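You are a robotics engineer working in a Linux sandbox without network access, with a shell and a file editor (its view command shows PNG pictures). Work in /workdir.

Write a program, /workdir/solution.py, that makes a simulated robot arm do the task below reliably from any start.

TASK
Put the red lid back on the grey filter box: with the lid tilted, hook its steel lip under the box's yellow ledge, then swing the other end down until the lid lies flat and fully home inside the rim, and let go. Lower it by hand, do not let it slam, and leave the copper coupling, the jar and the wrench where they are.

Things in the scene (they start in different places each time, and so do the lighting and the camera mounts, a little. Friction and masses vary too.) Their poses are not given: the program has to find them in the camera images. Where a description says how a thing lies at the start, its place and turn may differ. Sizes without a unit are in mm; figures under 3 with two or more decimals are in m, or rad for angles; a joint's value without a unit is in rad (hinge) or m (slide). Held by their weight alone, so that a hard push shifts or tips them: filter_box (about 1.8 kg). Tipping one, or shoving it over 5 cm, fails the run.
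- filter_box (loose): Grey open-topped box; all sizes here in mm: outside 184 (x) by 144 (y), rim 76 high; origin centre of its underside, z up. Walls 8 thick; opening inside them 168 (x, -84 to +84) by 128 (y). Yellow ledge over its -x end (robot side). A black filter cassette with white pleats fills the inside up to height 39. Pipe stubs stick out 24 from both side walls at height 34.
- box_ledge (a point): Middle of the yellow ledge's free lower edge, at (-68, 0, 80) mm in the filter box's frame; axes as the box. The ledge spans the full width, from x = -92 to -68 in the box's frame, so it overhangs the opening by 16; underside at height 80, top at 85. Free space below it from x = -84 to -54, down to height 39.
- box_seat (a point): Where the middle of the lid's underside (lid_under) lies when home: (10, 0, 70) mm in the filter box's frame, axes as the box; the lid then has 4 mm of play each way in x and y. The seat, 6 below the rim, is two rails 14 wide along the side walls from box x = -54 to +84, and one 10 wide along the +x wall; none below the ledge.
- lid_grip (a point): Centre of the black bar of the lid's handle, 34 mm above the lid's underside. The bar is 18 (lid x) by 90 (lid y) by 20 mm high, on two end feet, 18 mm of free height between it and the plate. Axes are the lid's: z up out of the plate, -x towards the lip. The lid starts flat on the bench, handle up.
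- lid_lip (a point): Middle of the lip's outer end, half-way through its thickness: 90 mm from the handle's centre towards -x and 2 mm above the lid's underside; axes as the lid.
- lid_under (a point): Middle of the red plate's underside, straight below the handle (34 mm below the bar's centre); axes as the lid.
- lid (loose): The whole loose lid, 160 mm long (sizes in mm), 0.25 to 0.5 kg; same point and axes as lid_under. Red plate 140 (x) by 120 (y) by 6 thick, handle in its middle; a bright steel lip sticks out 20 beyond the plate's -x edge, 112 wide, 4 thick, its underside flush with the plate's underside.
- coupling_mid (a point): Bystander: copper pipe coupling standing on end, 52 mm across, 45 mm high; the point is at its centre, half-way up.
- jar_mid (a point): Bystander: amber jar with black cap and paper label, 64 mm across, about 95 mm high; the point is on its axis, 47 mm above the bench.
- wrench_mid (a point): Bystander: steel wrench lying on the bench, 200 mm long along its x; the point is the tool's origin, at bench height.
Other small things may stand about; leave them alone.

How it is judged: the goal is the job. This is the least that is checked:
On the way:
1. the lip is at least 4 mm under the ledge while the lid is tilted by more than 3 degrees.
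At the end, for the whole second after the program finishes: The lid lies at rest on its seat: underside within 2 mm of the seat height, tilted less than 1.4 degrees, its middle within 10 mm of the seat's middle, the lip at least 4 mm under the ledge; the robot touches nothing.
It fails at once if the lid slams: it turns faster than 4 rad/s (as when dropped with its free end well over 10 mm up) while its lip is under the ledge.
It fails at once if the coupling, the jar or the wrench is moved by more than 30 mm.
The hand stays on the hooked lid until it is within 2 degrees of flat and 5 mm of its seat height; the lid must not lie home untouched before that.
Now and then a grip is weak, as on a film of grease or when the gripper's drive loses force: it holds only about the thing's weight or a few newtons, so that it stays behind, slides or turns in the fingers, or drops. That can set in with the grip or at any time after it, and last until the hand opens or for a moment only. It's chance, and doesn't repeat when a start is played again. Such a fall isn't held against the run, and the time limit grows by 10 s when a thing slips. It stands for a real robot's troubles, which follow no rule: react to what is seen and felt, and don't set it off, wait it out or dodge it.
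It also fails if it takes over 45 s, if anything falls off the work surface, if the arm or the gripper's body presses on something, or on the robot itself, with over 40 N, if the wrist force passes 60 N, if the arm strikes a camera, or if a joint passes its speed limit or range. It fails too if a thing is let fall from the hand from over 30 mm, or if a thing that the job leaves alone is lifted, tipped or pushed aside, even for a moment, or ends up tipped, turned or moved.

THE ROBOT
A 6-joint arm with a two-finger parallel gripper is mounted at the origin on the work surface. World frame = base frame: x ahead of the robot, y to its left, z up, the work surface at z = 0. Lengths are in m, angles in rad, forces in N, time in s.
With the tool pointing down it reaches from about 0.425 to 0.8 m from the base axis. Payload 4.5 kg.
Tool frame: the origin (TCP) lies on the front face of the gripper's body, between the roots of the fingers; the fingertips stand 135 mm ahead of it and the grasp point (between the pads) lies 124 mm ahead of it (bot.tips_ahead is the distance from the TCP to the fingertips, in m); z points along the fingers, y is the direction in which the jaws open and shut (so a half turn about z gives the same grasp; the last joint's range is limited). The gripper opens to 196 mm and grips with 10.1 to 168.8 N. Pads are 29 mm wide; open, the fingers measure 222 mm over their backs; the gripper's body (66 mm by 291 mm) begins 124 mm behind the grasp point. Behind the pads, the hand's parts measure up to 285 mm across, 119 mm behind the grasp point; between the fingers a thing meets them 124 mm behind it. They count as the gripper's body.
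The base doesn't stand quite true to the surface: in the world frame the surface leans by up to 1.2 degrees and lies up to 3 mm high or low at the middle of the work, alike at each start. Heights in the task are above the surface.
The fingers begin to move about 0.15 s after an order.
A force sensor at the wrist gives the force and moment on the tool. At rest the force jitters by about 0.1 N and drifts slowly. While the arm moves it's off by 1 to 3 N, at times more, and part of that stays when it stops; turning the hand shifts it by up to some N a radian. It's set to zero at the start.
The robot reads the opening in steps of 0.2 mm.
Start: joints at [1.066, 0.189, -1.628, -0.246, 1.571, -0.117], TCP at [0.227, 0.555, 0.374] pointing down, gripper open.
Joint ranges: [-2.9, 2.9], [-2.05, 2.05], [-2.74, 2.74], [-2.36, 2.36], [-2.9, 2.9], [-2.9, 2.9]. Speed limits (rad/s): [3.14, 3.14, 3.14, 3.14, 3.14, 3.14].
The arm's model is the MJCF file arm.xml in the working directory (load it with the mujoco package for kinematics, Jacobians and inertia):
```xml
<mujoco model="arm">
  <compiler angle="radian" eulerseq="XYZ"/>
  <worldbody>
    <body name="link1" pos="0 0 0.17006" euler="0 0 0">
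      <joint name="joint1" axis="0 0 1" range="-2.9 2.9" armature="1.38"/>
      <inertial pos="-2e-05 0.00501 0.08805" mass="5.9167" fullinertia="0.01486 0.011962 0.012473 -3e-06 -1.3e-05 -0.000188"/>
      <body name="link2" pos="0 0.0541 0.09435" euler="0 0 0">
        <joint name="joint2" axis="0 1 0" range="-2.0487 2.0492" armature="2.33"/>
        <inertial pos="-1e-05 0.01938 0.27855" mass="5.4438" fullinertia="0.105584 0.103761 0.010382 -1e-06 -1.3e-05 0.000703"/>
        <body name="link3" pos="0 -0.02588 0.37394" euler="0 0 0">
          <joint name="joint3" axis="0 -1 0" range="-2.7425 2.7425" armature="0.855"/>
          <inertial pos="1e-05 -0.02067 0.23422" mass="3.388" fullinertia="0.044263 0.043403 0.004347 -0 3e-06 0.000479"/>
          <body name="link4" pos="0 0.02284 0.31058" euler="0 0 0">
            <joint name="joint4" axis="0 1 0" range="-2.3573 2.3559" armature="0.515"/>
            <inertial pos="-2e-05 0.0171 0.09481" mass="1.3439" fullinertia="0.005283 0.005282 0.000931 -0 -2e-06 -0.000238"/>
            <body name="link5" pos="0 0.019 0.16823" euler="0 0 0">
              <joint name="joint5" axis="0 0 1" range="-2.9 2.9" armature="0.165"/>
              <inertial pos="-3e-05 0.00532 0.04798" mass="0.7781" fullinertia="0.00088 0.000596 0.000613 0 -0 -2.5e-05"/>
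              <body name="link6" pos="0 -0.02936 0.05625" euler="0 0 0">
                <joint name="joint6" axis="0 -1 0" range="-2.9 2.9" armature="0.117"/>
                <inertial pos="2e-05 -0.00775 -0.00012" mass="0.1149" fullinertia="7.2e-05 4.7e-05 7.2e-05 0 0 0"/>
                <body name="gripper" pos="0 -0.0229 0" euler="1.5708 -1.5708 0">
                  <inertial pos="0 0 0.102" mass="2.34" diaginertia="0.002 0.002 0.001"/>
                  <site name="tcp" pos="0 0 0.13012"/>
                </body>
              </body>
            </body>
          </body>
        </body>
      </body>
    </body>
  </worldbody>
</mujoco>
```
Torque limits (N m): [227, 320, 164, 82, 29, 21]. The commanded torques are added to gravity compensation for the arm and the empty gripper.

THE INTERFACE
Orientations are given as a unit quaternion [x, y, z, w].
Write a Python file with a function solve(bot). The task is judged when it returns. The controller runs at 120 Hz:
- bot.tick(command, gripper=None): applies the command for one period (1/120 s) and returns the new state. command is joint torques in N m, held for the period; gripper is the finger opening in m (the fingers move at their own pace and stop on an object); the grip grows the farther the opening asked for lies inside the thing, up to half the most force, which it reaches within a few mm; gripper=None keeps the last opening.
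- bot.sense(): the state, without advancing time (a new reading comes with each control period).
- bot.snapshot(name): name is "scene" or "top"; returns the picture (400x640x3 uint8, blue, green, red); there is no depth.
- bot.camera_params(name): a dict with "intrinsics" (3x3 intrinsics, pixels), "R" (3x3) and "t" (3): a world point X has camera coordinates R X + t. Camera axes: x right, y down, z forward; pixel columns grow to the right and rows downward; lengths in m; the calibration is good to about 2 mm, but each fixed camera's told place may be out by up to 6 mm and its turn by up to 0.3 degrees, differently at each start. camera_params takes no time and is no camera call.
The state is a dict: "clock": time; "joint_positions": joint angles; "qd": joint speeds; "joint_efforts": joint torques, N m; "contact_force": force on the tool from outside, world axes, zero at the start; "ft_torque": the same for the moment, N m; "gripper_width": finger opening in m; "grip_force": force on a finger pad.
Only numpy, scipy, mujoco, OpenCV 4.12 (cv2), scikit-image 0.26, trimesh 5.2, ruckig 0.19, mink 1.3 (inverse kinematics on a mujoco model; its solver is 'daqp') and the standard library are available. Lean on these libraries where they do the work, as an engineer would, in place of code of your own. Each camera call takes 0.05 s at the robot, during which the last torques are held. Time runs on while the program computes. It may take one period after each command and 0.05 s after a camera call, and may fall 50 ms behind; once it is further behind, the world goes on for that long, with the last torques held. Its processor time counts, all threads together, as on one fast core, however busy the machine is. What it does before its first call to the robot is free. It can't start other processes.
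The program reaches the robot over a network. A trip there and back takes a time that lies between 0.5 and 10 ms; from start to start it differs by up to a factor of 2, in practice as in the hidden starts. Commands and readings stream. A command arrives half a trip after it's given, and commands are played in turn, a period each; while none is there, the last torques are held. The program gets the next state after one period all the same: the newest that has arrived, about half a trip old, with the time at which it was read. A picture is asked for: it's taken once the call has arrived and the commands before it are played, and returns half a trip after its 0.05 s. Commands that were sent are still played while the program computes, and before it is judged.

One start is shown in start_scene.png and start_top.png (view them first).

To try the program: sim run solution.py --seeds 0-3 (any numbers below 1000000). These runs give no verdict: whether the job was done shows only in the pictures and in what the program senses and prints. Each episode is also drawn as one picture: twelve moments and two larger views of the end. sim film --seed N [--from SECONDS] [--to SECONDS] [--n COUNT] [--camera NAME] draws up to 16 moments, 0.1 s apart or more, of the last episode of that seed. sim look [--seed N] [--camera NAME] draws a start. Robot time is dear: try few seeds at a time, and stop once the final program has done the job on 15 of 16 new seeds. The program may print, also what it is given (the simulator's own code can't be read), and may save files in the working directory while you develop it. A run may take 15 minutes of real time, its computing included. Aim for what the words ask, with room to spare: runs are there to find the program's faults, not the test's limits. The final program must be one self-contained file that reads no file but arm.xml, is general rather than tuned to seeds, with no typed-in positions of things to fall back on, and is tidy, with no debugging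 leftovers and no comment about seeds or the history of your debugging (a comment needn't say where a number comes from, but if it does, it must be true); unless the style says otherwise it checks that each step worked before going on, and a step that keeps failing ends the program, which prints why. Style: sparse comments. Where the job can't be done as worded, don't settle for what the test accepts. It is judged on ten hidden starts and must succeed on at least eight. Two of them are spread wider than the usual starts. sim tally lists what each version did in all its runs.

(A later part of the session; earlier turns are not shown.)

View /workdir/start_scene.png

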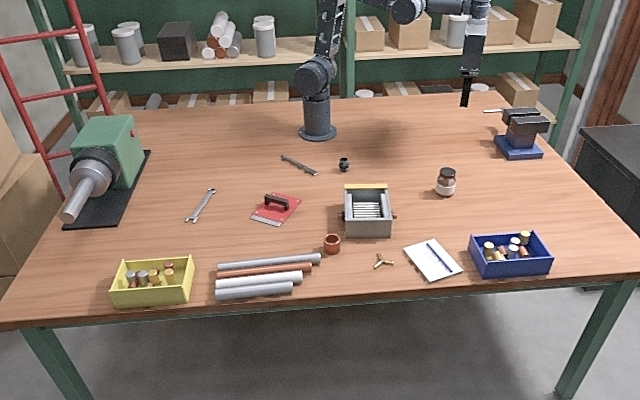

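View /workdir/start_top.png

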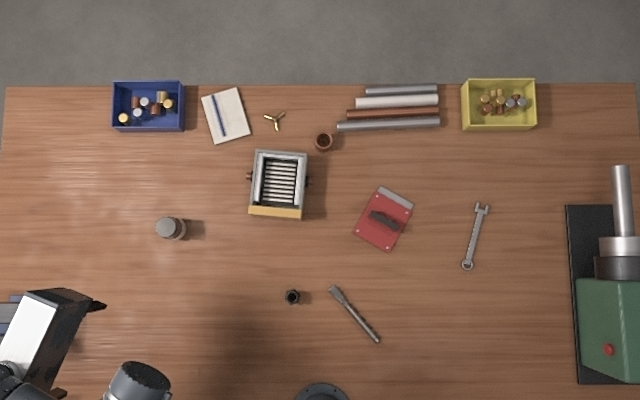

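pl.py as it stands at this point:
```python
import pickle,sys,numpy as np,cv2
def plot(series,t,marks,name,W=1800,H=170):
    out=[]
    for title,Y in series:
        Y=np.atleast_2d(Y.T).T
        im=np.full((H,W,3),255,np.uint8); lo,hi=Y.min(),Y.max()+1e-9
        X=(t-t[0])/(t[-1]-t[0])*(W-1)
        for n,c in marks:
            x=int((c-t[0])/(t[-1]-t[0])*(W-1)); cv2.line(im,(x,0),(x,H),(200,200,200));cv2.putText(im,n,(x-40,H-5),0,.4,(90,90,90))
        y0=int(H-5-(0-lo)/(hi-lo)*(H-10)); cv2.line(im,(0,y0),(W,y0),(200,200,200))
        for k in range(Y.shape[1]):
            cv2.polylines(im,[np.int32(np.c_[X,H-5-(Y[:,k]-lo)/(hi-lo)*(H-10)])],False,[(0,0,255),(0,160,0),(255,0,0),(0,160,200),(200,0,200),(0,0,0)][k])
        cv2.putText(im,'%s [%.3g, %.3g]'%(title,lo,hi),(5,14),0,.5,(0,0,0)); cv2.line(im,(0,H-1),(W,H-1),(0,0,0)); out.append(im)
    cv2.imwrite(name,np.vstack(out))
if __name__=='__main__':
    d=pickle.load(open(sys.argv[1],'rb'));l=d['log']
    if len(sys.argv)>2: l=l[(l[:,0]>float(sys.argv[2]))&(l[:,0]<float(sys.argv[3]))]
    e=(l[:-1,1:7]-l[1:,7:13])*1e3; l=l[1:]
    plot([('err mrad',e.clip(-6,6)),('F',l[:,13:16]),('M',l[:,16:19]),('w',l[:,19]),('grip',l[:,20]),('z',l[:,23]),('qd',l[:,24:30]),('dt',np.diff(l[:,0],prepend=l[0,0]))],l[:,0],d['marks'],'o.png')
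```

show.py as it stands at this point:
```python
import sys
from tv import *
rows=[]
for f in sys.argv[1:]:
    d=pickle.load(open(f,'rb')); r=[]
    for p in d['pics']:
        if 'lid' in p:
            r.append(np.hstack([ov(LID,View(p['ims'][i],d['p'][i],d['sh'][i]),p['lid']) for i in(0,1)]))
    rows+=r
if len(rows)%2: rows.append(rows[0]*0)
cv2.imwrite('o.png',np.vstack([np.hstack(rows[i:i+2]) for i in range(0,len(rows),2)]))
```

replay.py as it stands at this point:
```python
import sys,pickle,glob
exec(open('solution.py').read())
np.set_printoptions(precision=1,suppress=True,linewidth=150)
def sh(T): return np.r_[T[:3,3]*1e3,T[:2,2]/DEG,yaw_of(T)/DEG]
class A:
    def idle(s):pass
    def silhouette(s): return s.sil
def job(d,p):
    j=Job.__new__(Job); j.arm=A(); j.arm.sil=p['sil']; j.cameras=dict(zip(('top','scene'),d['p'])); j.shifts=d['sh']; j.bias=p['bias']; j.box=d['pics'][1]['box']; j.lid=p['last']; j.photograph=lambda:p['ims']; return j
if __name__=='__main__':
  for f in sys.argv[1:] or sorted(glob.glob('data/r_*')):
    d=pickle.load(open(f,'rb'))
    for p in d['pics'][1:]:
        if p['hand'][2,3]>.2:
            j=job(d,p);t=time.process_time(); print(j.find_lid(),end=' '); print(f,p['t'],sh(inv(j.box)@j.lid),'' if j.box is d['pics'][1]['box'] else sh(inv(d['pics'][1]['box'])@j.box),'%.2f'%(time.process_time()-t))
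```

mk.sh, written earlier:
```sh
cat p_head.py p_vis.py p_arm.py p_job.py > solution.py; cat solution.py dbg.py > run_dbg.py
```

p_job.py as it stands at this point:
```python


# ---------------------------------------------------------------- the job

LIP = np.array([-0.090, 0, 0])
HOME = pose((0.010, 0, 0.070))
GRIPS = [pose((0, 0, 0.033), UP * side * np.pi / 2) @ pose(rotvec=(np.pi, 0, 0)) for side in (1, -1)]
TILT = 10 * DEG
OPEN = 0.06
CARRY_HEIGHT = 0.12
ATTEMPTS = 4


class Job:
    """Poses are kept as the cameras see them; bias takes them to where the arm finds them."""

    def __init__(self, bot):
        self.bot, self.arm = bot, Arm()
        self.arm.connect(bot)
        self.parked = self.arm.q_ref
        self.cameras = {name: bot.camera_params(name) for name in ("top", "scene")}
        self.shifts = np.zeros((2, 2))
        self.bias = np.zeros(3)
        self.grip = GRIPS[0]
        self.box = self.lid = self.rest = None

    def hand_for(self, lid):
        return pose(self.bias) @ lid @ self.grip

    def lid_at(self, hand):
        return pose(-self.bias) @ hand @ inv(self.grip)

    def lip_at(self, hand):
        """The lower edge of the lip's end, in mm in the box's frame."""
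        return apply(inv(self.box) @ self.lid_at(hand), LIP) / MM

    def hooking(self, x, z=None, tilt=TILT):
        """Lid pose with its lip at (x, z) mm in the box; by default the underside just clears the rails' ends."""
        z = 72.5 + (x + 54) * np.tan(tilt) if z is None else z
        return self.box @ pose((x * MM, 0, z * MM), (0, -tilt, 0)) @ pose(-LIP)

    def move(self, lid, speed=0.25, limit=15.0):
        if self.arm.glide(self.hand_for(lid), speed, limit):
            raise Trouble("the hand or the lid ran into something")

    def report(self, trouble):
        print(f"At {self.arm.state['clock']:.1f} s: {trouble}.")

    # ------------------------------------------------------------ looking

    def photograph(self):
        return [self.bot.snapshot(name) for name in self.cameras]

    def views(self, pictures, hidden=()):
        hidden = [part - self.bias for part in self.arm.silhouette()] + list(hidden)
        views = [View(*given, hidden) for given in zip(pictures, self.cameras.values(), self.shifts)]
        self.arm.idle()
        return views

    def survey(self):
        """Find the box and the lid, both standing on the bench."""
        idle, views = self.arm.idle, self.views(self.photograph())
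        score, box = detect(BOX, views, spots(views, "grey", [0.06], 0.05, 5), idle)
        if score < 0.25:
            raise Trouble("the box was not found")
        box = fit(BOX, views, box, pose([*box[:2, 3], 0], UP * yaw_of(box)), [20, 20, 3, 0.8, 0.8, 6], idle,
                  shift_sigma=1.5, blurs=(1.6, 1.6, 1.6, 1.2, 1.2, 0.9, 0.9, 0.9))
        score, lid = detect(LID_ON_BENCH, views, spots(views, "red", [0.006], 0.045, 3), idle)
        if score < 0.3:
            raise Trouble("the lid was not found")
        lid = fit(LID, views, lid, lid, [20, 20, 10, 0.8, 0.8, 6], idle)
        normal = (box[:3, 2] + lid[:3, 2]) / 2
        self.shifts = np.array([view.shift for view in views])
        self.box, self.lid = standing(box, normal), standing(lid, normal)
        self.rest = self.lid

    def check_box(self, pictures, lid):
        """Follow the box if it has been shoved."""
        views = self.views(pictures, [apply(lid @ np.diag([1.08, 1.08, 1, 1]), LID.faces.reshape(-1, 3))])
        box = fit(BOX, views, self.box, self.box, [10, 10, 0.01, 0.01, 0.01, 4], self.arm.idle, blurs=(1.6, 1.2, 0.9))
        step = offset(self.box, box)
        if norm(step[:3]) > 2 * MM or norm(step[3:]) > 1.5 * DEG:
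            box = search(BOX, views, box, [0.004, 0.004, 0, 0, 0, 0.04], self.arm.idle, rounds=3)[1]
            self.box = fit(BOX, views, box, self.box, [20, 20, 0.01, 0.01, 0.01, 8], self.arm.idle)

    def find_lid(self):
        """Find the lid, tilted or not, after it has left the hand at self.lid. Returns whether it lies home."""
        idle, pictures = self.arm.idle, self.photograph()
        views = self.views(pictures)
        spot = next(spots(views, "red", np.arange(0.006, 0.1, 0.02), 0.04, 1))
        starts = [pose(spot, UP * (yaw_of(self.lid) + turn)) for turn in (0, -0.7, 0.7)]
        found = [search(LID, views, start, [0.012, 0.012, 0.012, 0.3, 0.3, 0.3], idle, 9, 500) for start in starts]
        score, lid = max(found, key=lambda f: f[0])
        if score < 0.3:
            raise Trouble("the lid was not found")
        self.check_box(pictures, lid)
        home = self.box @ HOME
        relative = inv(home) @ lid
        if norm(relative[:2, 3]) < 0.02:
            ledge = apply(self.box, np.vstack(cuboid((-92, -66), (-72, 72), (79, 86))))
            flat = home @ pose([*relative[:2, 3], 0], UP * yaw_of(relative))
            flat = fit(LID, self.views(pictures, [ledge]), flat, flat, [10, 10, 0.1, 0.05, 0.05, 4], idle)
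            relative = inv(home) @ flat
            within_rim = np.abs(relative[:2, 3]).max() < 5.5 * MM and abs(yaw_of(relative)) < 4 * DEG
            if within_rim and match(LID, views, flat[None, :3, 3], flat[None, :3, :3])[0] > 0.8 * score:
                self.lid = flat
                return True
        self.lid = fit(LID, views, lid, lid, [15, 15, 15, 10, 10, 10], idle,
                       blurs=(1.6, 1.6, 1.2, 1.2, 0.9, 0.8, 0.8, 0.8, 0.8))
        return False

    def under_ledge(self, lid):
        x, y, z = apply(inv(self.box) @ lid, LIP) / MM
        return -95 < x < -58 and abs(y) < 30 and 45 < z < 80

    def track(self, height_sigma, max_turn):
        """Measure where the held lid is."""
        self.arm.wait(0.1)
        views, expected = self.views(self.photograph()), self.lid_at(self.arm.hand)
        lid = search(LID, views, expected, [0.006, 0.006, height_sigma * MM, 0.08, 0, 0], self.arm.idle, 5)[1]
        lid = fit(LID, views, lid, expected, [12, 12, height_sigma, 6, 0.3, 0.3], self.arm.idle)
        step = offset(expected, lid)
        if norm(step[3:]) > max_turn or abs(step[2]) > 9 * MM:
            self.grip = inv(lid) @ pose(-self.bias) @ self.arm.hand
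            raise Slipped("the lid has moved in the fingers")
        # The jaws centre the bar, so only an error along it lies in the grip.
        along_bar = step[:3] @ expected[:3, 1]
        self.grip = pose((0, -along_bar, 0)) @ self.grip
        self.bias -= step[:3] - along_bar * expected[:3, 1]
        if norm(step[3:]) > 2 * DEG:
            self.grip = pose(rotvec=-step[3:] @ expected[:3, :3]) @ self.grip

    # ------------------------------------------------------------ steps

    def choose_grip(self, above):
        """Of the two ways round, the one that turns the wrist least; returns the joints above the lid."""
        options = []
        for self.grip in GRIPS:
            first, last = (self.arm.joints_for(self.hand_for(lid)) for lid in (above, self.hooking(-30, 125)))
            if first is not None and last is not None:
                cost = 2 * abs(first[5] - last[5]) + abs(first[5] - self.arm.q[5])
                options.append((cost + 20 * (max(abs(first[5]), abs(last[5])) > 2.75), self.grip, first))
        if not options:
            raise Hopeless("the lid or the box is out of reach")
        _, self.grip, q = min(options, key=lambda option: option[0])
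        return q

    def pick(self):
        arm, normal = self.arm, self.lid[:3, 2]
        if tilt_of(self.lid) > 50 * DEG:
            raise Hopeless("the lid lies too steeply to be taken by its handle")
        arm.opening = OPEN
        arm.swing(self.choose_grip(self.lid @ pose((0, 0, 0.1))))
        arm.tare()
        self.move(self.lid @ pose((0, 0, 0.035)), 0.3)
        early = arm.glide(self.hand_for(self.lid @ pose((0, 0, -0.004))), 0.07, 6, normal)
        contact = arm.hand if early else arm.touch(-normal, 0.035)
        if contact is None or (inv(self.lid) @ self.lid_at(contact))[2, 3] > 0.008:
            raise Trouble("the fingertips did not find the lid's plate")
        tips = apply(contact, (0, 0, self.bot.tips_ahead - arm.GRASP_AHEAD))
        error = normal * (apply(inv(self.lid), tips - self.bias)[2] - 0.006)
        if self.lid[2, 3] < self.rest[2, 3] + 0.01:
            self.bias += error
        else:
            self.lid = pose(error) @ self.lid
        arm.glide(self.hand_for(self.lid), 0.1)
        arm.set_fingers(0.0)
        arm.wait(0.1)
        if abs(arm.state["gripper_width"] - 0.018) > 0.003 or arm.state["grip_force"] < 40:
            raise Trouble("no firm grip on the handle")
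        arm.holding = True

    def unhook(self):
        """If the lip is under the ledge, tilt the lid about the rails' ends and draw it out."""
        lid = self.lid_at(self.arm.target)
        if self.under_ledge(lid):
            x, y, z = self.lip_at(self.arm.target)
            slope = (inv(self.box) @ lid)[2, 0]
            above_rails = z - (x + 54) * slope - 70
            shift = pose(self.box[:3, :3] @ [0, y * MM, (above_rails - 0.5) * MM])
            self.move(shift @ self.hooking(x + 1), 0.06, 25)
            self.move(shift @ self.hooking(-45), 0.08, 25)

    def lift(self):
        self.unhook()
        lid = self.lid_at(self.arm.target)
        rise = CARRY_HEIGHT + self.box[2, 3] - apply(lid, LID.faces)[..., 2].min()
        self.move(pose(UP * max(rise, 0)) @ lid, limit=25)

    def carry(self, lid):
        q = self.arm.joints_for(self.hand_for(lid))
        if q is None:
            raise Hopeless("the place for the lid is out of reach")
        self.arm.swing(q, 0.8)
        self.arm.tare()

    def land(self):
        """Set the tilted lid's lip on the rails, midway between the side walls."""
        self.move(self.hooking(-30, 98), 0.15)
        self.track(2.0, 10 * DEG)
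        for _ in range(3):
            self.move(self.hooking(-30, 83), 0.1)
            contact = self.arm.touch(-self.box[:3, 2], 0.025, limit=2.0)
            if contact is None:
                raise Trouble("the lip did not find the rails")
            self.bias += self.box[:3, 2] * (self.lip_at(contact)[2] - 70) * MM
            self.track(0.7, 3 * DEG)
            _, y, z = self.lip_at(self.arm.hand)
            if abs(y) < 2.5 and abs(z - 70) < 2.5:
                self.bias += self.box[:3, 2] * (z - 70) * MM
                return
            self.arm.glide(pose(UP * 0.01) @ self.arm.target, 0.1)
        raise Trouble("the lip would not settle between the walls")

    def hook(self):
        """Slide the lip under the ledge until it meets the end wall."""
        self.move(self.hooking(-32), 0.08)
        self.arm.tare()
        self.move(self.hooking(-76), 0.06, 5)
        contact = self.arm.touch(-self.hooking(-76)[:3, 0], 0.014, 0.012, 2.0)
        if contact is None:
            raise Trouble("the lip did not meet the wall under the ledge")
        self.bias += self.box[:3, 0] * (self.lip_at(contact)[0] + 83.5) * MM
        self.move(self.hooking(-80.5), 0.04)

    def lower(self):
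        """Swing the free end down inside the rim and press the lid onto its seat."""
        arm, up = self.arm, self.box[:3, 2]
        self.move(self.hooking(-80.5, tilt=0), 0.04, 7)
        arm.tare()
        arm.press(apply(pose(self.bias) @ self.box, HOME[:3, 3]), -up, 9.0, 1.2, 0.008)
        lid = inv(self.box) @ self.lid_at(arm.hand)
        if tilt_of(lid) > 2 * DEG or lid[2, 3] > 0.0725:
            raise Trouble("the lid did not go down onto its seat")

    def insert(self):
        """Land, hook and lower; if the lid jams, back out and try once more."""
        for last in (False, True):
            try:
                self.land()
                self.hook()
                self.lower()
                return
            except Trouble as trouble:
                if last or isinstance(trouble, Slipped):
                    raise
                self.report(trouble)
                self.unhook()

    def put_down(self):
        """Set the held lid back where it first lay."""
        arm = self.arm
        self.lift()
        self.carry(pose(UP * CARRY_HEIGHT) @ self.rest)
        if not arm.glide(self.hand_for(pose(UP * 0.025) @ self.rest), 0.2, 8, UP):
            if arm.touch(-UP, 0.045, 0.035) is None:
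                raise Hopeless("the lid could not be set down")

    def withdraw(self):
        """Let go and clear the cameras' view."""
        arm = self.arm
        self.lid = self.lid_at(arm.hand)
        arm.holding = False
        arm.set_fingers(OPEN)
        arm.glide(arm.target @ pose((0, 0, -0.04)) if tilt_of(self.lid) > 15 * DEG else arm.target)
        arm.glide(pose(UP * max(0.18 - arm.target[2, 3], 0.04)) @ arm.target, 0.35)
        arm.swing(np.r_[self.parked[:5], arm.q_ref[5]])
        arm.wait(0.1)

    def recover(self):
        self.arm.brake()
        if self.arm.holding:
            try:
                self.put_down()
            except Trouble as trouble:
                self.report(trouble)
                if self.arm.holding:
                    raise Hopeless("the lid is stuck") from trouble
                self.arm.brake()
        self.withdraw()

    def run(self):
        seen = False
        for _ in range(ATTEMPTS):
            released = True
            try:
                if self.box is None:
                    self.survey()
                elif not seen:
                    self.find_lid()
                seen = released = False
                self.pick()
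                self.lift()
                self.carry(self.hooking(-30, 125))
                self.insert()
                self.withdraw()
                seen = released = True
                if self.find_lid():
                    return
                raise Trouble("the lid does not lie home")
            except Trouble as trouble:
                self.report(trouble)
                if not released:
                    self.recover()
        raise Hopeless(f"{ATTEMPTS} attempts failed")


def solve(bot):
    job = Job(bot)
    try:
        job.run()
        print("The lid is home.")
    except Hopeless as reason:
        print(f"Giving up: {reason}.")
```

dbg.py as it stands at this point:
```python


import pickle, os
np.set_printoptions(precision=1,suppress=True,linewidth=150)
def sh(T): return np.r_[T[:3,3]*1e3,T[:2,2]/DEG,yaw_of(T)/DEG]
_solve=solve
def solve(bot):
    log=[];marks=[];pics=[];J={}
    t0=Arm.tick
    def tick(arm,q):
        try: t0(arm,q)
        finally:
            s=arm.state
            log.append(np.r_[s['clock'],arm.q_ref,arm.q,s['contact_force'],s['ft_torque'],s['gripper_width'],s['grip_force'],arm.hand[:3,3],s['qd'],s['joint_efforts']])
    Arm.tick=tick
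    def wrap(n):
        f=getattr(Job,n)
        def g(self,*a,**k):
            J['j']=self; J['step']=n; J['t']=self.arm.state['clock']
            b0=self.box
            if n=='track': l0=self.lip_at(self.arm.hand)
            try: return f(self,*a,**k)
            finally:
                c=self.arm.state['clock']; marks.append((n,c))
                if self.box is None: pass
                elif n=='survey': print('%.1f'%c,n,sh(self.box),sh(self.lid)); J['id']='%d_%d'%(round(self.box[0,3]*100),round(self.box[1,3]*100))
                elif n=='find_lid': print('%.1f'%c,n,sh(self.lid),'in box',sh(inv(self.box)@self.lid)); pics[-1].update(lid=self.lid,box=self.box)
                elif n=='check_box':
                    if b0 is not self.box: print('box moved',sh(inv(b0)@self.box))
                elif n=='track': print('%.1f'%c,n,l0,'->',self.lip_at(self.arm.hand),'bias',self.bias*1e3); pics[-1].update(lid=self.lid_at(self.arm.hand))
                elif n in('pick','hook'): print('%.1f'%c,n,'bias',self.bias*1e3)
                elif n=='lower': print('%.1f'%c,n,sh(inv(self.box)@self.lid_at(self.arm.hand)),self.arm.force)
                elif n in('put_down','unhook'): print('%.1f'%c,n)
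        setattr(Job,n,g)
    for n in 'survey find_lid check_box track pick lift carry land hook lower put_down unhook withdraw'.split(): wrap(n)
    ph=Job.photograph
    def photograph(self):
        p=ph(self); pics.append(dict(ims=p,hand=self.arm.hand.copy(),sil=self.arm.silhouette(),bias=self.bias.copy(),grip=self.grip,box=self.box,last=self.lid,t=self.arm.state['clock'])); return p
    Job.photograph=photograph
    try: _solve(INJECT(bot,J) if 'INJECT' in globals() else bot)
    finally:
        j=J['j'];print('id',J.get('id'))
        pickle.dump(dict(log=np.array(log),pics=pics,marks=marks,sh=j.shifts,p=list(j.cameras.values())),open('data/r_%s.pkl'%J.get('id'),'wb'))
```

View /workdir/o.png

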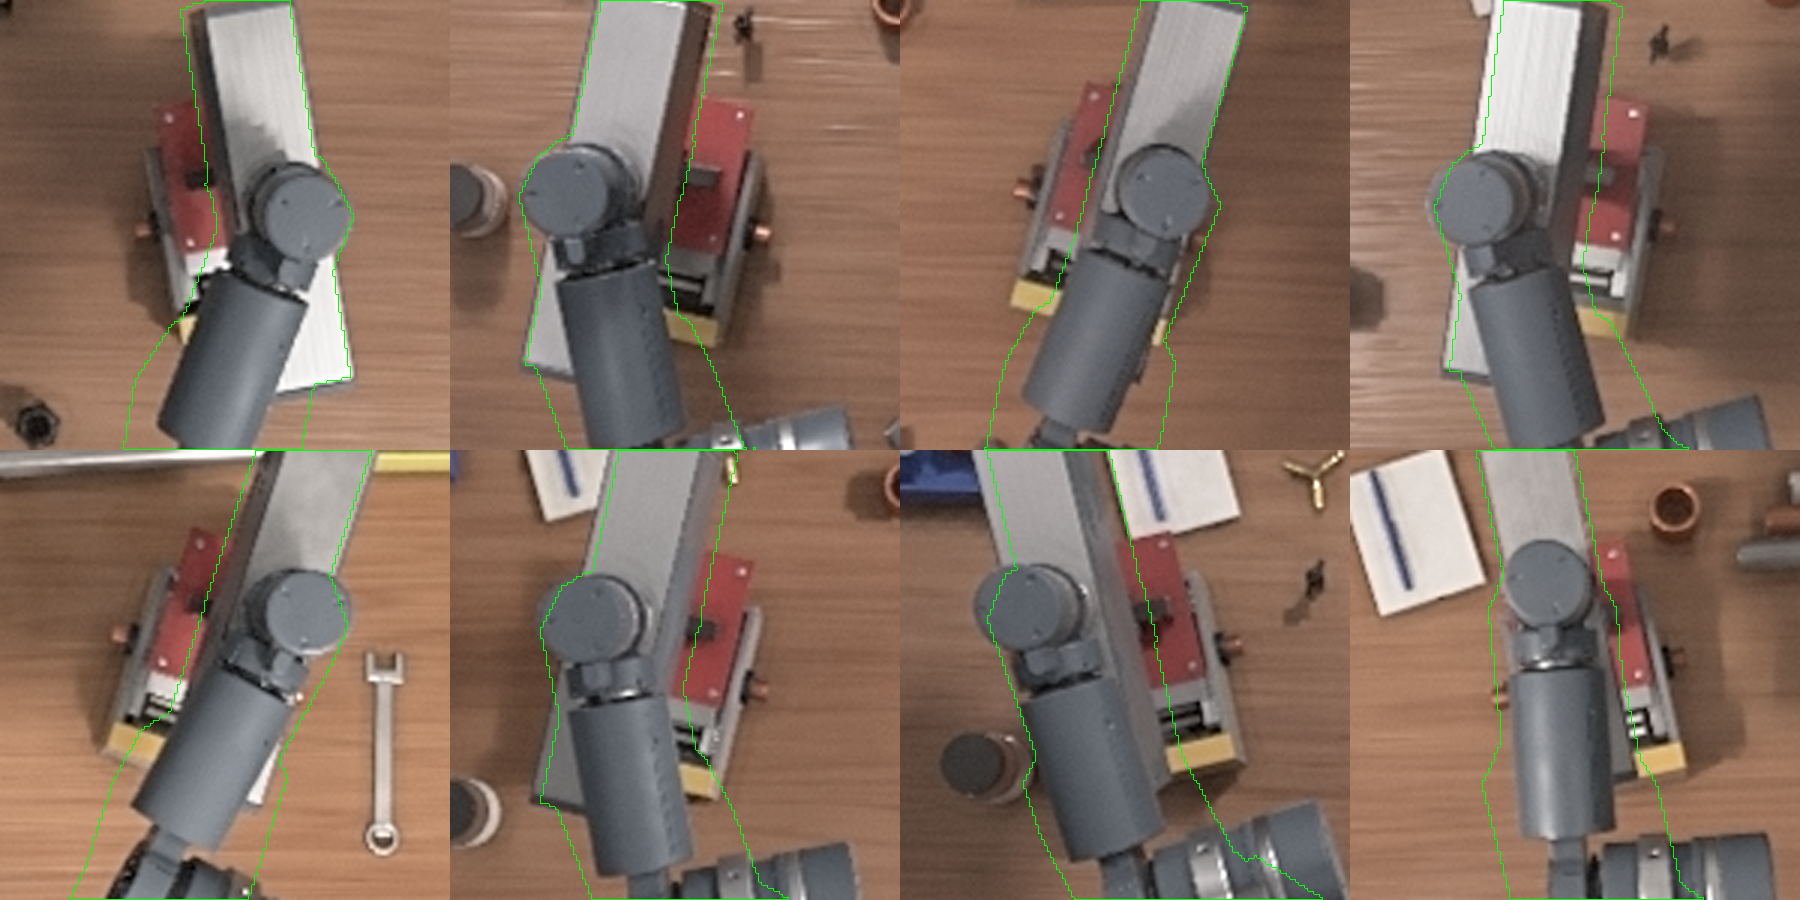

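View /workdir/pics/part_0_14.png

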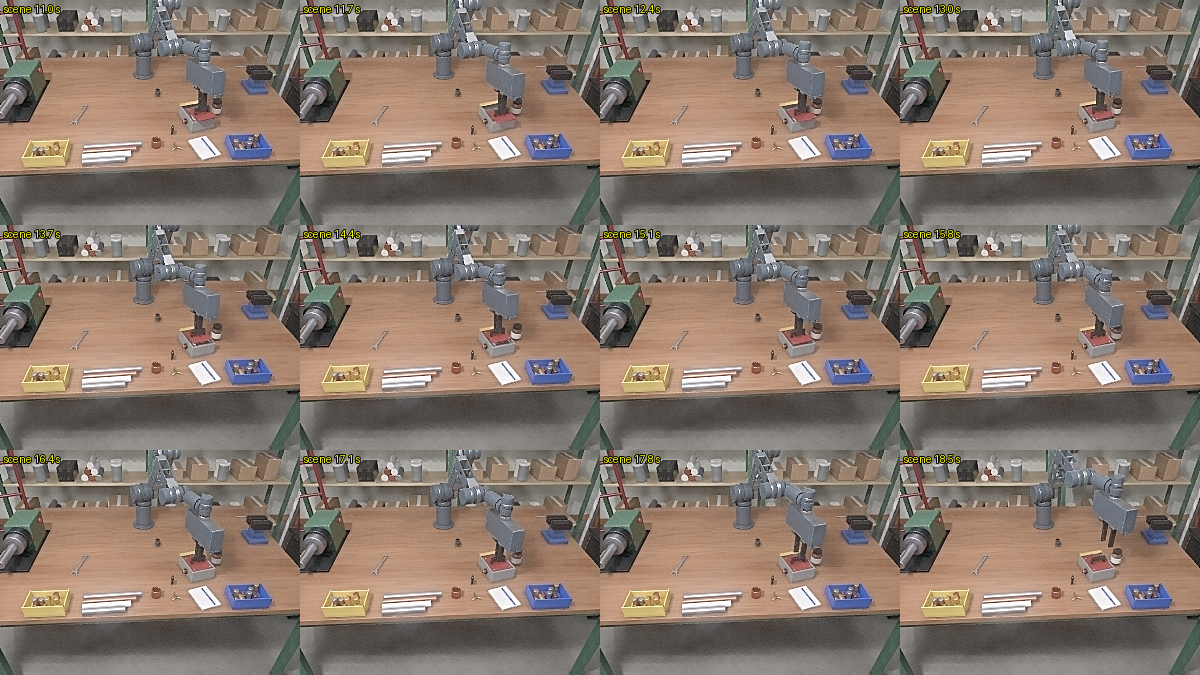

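```bash
cd /workdir; python - <<'E'
s=open('p_job.py').read()
a=s.index("    def land(self)"); b=s.index("    def hook(self)")
s=s[:a]+'''    def touch_rails(self, height):
        self.move(self.hooking(-30, height), 0.1)
        contact = self.arm.touch(-self.box[:3, 2], 0.025, limit=2.0)
        if contact is None:
            raise Trouble("the lip did not find the rails")
        self.bias += self.box[:3, 2] * (self.lip_at(contact)[2] - 70) * MM

    def feel_walls(self):
        """With the lip just off the rails, find the middle between the side walls by touch."""
        middle, walls = pose(UP * MM) @ self.arm.target, []
        for side in (1, -1):
            self.arm.glide(middle, 0.05)
            contact = self.arm.touch(side * self.box[:3, 1], 0.016, 0.015, 2.0)
            if contact is None:
                raise Trouble("the lid did not meet a side wall")
            walls.append(self.lip_at(contact)[1])
        self.grip = pose((0, np.mean(walls) * MM, 0)) @ self.grip

    def land(self, by_feel):
        """Set the tilted lid's lip on the rails, midway between the side walls."""
        self.move(self.hooking(-30, 98), 0.15)
        self.track(2.0, 10 * DEG)
        for _ in range(3):
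            self.touch_rails(83)
            self.track(0.7, 3 * DEG)
            _, y, z = self.lip_at(self.arm.hand)
            if abs(y) < 2.5 and abs(z - 70) < 2.5:
                self.bias += self.box[:3, 2] * (z - 70) * MM
                break
        else:
            raise Trouble("the lip would not settle between the walls")
        if by_feel:
            self.feel_walls()
            self.touch_rails(74)

'''+s[b:]
s=s.replace('''back out and try once more."""
        for last in (False, True):
            try:
                self.land()''','''back out and try once more, centring it by touch."""
        for again in (False, True):
            try:
                self.land(by_feel=again)''').replace("if last or isinstance","if again or isinstance")
open('p_job.py','w').write(s)
s=open('dbg.py').read()
s=s.replace("elif n in('put_down','unhook'): print","elif n=='feel_walls': print('%.1f'%c,n,'y now',self.lip_at(self.arm.hand))\n                elif n in('put_down',): print").replace("put_down unhook withdraw","put_down unhook withdraw feel_walls")
open('dbg.py','w').write(s)
E
sh mk.sh; cat > inj.sh <<'E'
# usage: inj.sh step delay duration seeds
cat run_dbg.py > run_inj.py; cat >> run_inj.py <<X

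class INJECT:
    def __init__(s,bot,J): s.b=bot;s.J=J;s.t=None
    def __getattr__(s,n): return getattr(s.b,n)
    def tick(s,c,g=None):
        now=s.b.sense()['clock']
        if s.t is None and s.J.get('step')=='$1' and now>s.J['t']+$2: s.t=now; print('INJECT at',now)
        if s.t is not None and now<s.t+$3: g=0.024
        return s.b.tick(c,g)
X
sim run run_inj.py --seeds $4 | grep -v drawn
E
sh inj.sh lower 0.1 0.3 15; sh inj.sh hook 0.4 0.3 16; sh inj.sh carry 0.9 0.3 17; sh inj.sh land 0.1 0.3 18
```

```text
seed 15: ran (29.19 s, 0.23 s of it while the program computed)
  peaks (forces smoothed over 0.04 s; joint_speed as a share of its limit): {'wrist_N': 9.05, 'joint_speed': 0.6}
  printed:
    0.7 survey [501.2 -65.8  -2.7  -0.1   0.5 -17.9] [612.9 117.   -3.5  -0.1   0.5  16.7]
    5.4 pick bias [-0.  0.  1.]
    8.2 track [-29.8   0.1  98.7] -> [-36.4  -0.8  98.2] bias [ 6.1 -2.   1.1]
    9.8 track [-29.8   0.   70. ] -> [-28.6  -0.3  69.9] bias [ 5.1 -1.7  1.4]
    12.6 hook bias [ 3.4 -1.1  1.3]
    INJECT at 12.7333
    13.2 lower [ 9.1 -0.  77.1 -4.2  0.  -0. ] [-2.7  0.9  9.8]
    At 13.2 s: the hand or the lid ran into something.
    15.2 track [-30.3  -0.2  97.4] -> [-30.8   0.7  93.6] bias [ 4.2 -1.3  5.4]
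    16.7 track [-29.8   0.   70. ] -> [-29.6  -0.3  69.7] bias [ 4.2 -1.3  7.9]
    18.5 feel_walls y now [-29.9  -4.3  71.2]
    22.0 hook bias [ 2.2 -0.6  7.7]
    24.5 lower [ 9.8  0.  71.   0.3  0.   0. ] [-0.2  0.1 11.9]
    27.9 find_lid [507.7 -66.8  67.3  -0.1   0.5 -18. ] in box [ 6.9  0.5 70.   0.  -0.  -0.1]
    The lid is home.
    id 50_-7
1 run
seed 16: ran (45.5 s, 0.28 s of it while the program computed)
  peaks (forces smoothed over 0.04 s; joint_speed as a share of its limit): {'wrist_N': 6.09, 'joint_speed': 0.51}
  printed:
    0.7 survey [537.  176.8  -3.4  -0.4   0.1  -5.9] [ 452.6 -189.1    0.2   -0.4    0.1  115. ]
    5.9 pick bias [-0.   0.   0.1]
    10.1 track [-29.9   0.4  98.7] -> [-28.5   4.8  99.3] bias [-1.5  0.2 -0.8]
    11.6 track [-29.8  -0.   70. ] -> [-28.8  -0.3  69.4] bias [-2.4  0.2  1.4]
    INJECT at 12.0417
    12.5 hook bias [-2.4  0.2  0.9]
    At 12.5 s: the hand or the lid ran into something.
    13.3 track [-30.3  -0.3  97.5] -> [-32.5  -1.4  91.9] bias [ 0.2 -0.   7.2]
    14.9 track [-29.8   0.1  70. ] -> [-26.9   0.8  69. ] bias [-2.4  0.2  8. ]
    16.5 feel_walls y now [-27.1  16.7  71.1]
    At 16.5 s: the lid did not meet a side wall.
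    20.9 put_down
    24.8 find_lid [ 454.8 -190.1    0.    -0.7   -0.1  115.2] in box [ -44.  -373.4    3.5   -0.3   -0.2  121.1]
    30.3 pick bias [-2.3  0.3  0.4]
    34.5 track [-29.8   0.4  98.7] -> [-30.6   2.9 100.2] bias [-1.8  0.2 -1.6]
    36.1 track [-29.8   0.   70. ] -> [-29.2  -0.8  69.3] bias [-2.2  0.3  2.1]
    38.7 hook bias [-2.1  0.2  1.4]
    41.1 lower [ 9.8  0.2 69.2  0.5  1.1  0. ] [ 0.9 -0.1  8.5]
    44.2 find_lid [545.7 175.7  66.7  -0.4   0.1  -6. ] in box [ 9.3 -0.2 70.   0.   0.  -0. ]
    The lid is home.
    id 54_18
1 run
seed 17: ran (30.21 s, 0.28 s of it while the program computed)
  peaks (forces smoothed over 0.04 s; joint_speed as a share of its limit): {'wrist_N': 7.48, 'joint_speed': 0.51}
  printed:
    0.7 survey [ 664.7 -218.    -2.5    0.     0.3   -5.3] [474.1  84.8  -3.    0.    0.3 -50.7]
    5.5 pick bias [0. 0. 1.]
    INJECT at 7.225
    At 7.8 s: the lid slipped out of the fingers.
    11.3 find_lid [ 721.3 -213.5   73.1    0.6   -1.4   -6. ] in box [55.9  9.1 75.6  0.7 -1.7 -0.8]
    16.3 pick bias [0. 0. 1.]
    18.7 track [-29.9  -0.   98.8] -> [-34.5  -0.5  95.7] bias [ 4.3 -0.4  3.6]
    20.3 track [-29.7   0.3  70. ] -> [-29.4   1.2  69.4] bias [ 4.3 -0.4  5. ]
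    22.9 hook bias [ 4.1 -0.4  4.4]
    25.4 lower [ 9.9 -0.3 69.1  0.5 -1.  -0. ] [ 1.2 -0.5  9.3]
    28.9 find_lid [ 674.8 -218.4   67.5    0.1    0.3   -5.2] in box [10.   0.1 70.   0.  -0.   0.1]
    The lid is home.
    id 66_-22
1 run
seed 18: ran (29.56 s, 0.23 s of it while the program computed)
  peaks (forces smoothed over 0.04 s; joint_speed as a share of its limit): {'wrist_N': 8.56, 'joint_speed': 0.4}
  printed:
    0.7 survey [563.3 199.9  -3.2  -0.5   0.6 -16.9] [ 558.6 -142.1    1.4   -0.5    0.6  -33.3]
    5.8 pick bias [ 0.  -0.  -1.4]
    INJECT at 8.1583
    8.8 track [-29.5   0.8  99.3] -> [-29.6  -0.2  98.3] bias [ 0.  -0.  -1.4]
    At 8.8 s: the lid slipped out of the fingers.
    11.8 find_lid [624.8 180.   71.8  -2.6   1.5 -16.8] in box [65.5 -1.8 74.4 -2.3  0.3  0.1]
    16.3 pick bias [ 0.  -0.  -1.4]
    18.6 track [-30.    0.2  98.7] -> [-23.9   0.3  98.4] bias [-5.9  1.8 -1.6]
    20.1 track [-29.8  -0.   70. ] -> [-30.    1.1  70.1] bias [-5.6  1.7  0.1]
    22.8 hook bias [-6.1  1.9  0.2]
    25.2 lower [ 9.8  0.2 69.6  0.9  0.3 -0. ] [ 0.3  0.5 10. ]
    28.3 find_lid [571.9 197.1  66.9  -0.5   0.6 -17.3] in box [ 9.8 -0.7 70.   0.   0.  -0.4]
    The lid is home.
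    id 56_20
1 run
```

```bash
cd /workdir; python pl.py data/r_54_18.pkl 11 17.5; cp o.png o2.png; python show.py data/r_54_18.pkl
```

View /workdir/o.png

View /workdir/o2.png

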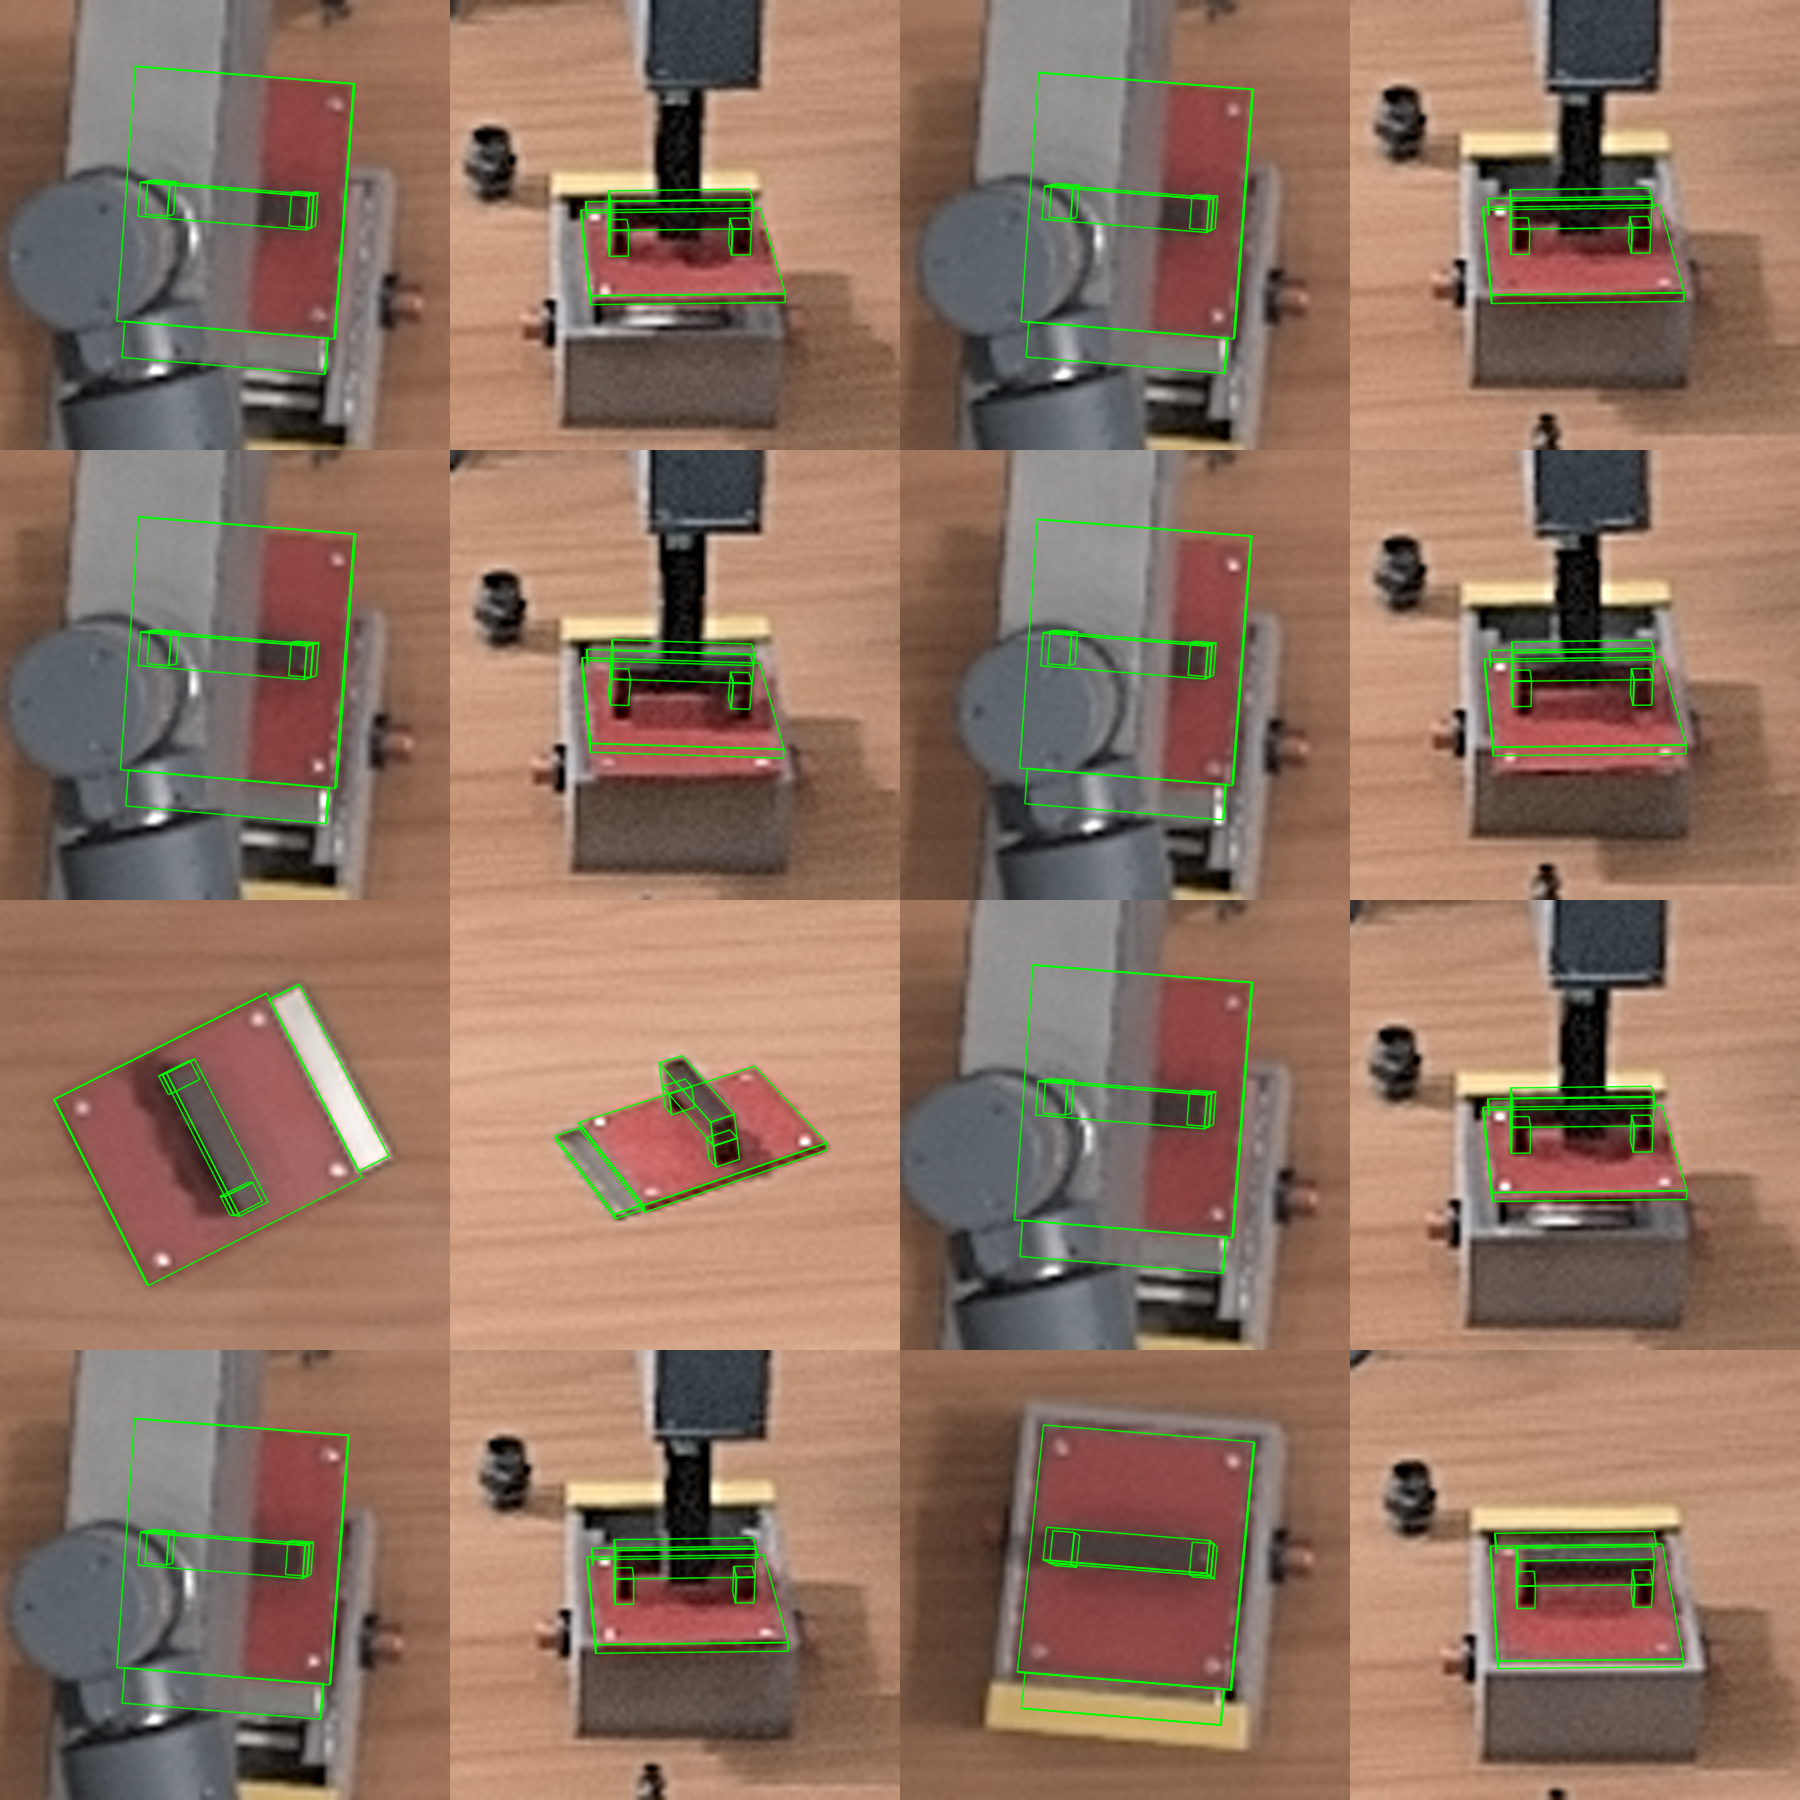

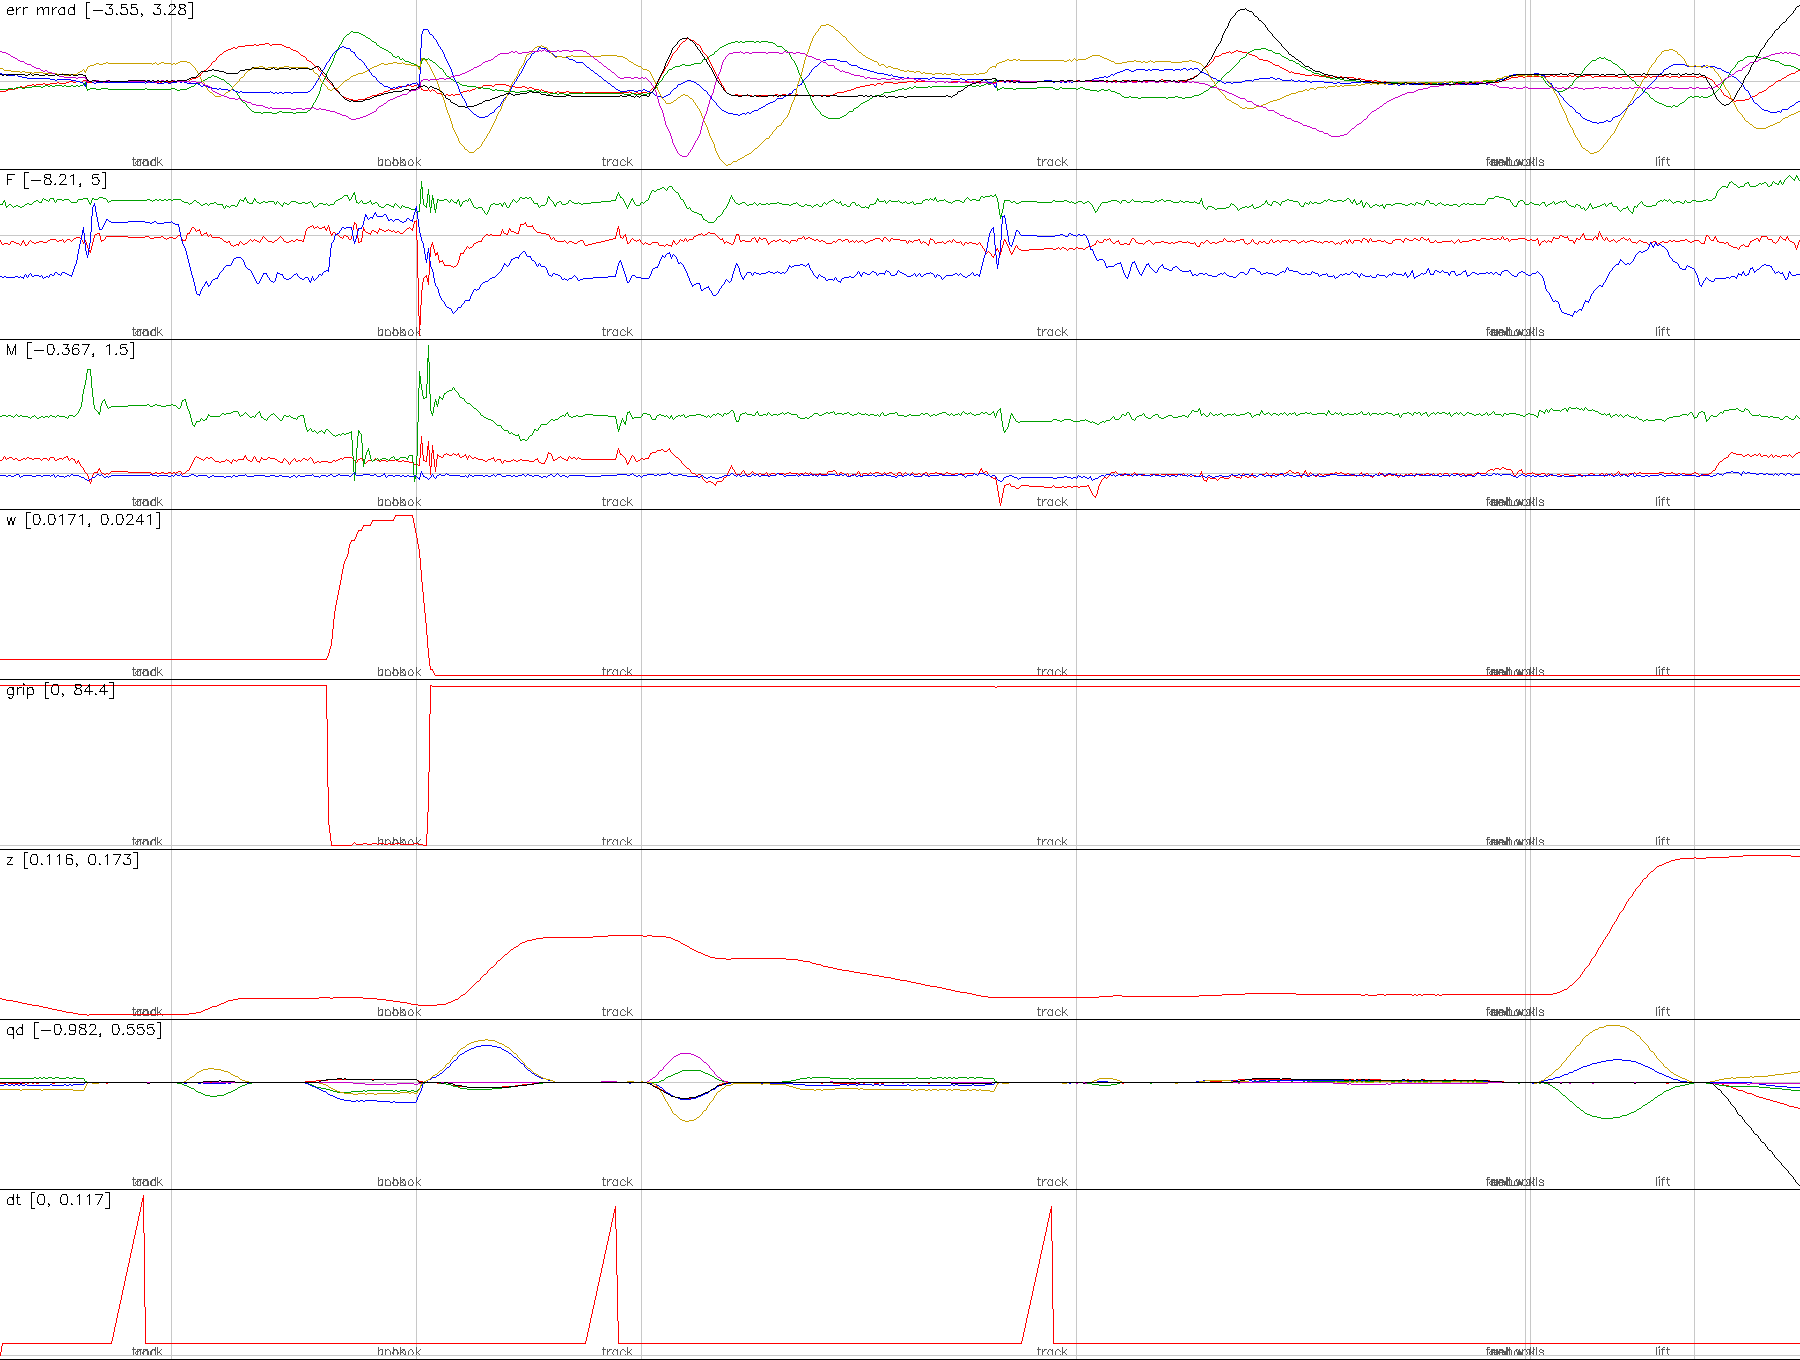

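```bash
cd /workdir; cat > t5.py <<'E'
from replay import *
a=Arm()
for f in sorted(glob.glob('data/r_*')+glob.glob('old/r_*')):
    d=pickle.load(open(f,'rb')); l=d['log']; out=[]
    for p in d['pics'][1:]:
        if p['hand'][2,3]>.2: continue
        k=np.searchsorted(l[:,0],p['t'])
        a.read(dict(joint_positions=l[k,7:13],qd=np.zeros(6),gripper_width=.018)); j=job(d,p); j.arm.sil=a.silhouette(); v=j.views(p['ims']); j.grip=p['grip']
        E=j.lid_at(p['hand']); idle=j.arm.idle
        s1,L1=search(LID,v,E,[.006,.006,.002,.08,0,0],idle,5)
        s2,L2=search(LID,v,E,[.008,.008,.008,.2,.12,0],idle,7)
        F=fit(LID,v,L2,E,[12,12,12,20,10,1],idle); st=offset(E,F)
        out.append('%.2f %.2f z%5.1f r%5.1f p%5.1f'%(s1,s2-s1,st[2]*1e3,*(st[3:]@E[:3,:3]/DEG)[:2]))
    print(f[-11:],' | '.join(out))
E
export OMP_NUM_THREADS=1 OPENBLAS_NUM_THREADS=1; python t5.py
```

```text
r_50_-7.pkl 0.56 0.00 z  0.3 r  0.6 p -1.5 | 0.56 0.01 z -1.3 r -0.2 p  2.9 | 0.55 0.00 z -4.9 r  1.4 p  1.9 | 0.56 0.01 z -1.4 r  0.4 p  3.4
_51_-10.pkl 0.55 0.01 z -1.0 r -0.6 p  1.3 | 0.50 0.02 z  6.4 r -0.1 p  7.0
r_52_19.pkl 0.64 0.00 z -1.5 r -0.2 p -2.6 | 0.64 0.00 z -6.4 r  0.3 p -0.1
r_54_18.pkl 0.62 0.02 z  6.0 r -1.5 p  6.8 | 0.57 0.03 z  9.4 r -1.9 p 12.6 | 0.59 0.04 z-10.4 r -1.8 p  7.9 | 0.56 0.03 z  2.7 r -4.5 p 13.7 | 0.65 0.02 z  4.8 r -0.2 p  7.2 | 0.62 0.02 z  9.6 r -1.3 p 12.3
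_55_-14.pkl 0.45 0.01 z -1.2 r -0.3 p  1.5 | 0.47 0.01 z -0.1 r -0.7 p  1.0
r_55_21.pkl 0.52 0.01 z  5.5 r -1.0 p  8.5 | 0.52 0.02 z 11.5 r -2.5 p 11.0
r_56_20.pkl 0.31 0.21 z-40.2 r  0.1 p  7.3 | 0.41 0.00 z -1.3 r  0.0 p  6.4 | 0.39 0.01 z -0.4 r  1.1 p -1.3
_58_-26.pkl 0.44 0.00 z -0.4 r  3.2 p -1.6 | 0.45 0.01 z -0.3 r  1.0 p  1.0
r_60_19.pkl 0.63 0.00 z -1.2 r  0.3 p  3.4 | 0.61 0.00 z -4.7 r -1.0 p -0.7
r_61_29.pkl 0.54 0.02 z -0.9 r  0.1 p  2.0 | 0.56 0.02 z  0.3 r  1.7 p  2.5
_66_-22.pkl 0.66 0.02 z -2.0 r -0.7 p  3.5 | 0.65 0.02 z  1.1 r  0.2 p  4.7
r_67_10.pkl 0.58 0.01 z  2.1 r  0.4 p  1.9 | 0.58 0.01 z -0.5 r -0.2 p  1.5
_43_-27.pkl 0.66 0.02 z -1.1 r  1.2 p  5.5 | 0.68 0.01 z -1.4 r  0.4 p  0.5
r_44_22.pkl 0.59 0.00 z  7.9 r -2.1 p  1.1 | 0.54 0.02 z 10.6 r -3.7 p 12.5
_46_-19.pkl 0.37 0.01 z -0.1 r  1.6 p  5.4 | 0.31 0.02 z  1.4 r  0.7 p  0.6 | 0.36 0.01 z  5.7 r  2.4 p 10.8 | 0.32 0.02 z  1.5 r  1.0 p -0.0
r_52_19.pkl 0.64 0.00 z -1.1 r -0.1 p -2.5 | 0.63 0.01 z  3.5 r -0.9 p 10.7 | 0.65 0.00 z  2.0 r -0.9 p -1.1 | 0.65 0.01 z  0.5 r -4.7 p  9.5
_55_-23.pkl 0.39 0.00 z -4.5 r  2.3 p -1.2 | 0.40 0.01 z -2.0 r  1.6 p  0.7
r_55_21.pkl 0.64 0.02 z  0.6 r  0.4 p  3.0 | 0.63 0.02 z  2.4 r  0.5 p  5.9 | 0.62 0.01 z  2.6 r -1.2 p  1.4 | 0.60 0.01 z  1.6 r -0.4 p  6.0 | 0.60 0.01 z -1.7 r -5.8 p  2.9 | 0.63 0.01 z  0.8 r -0.4 p  3.6
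```

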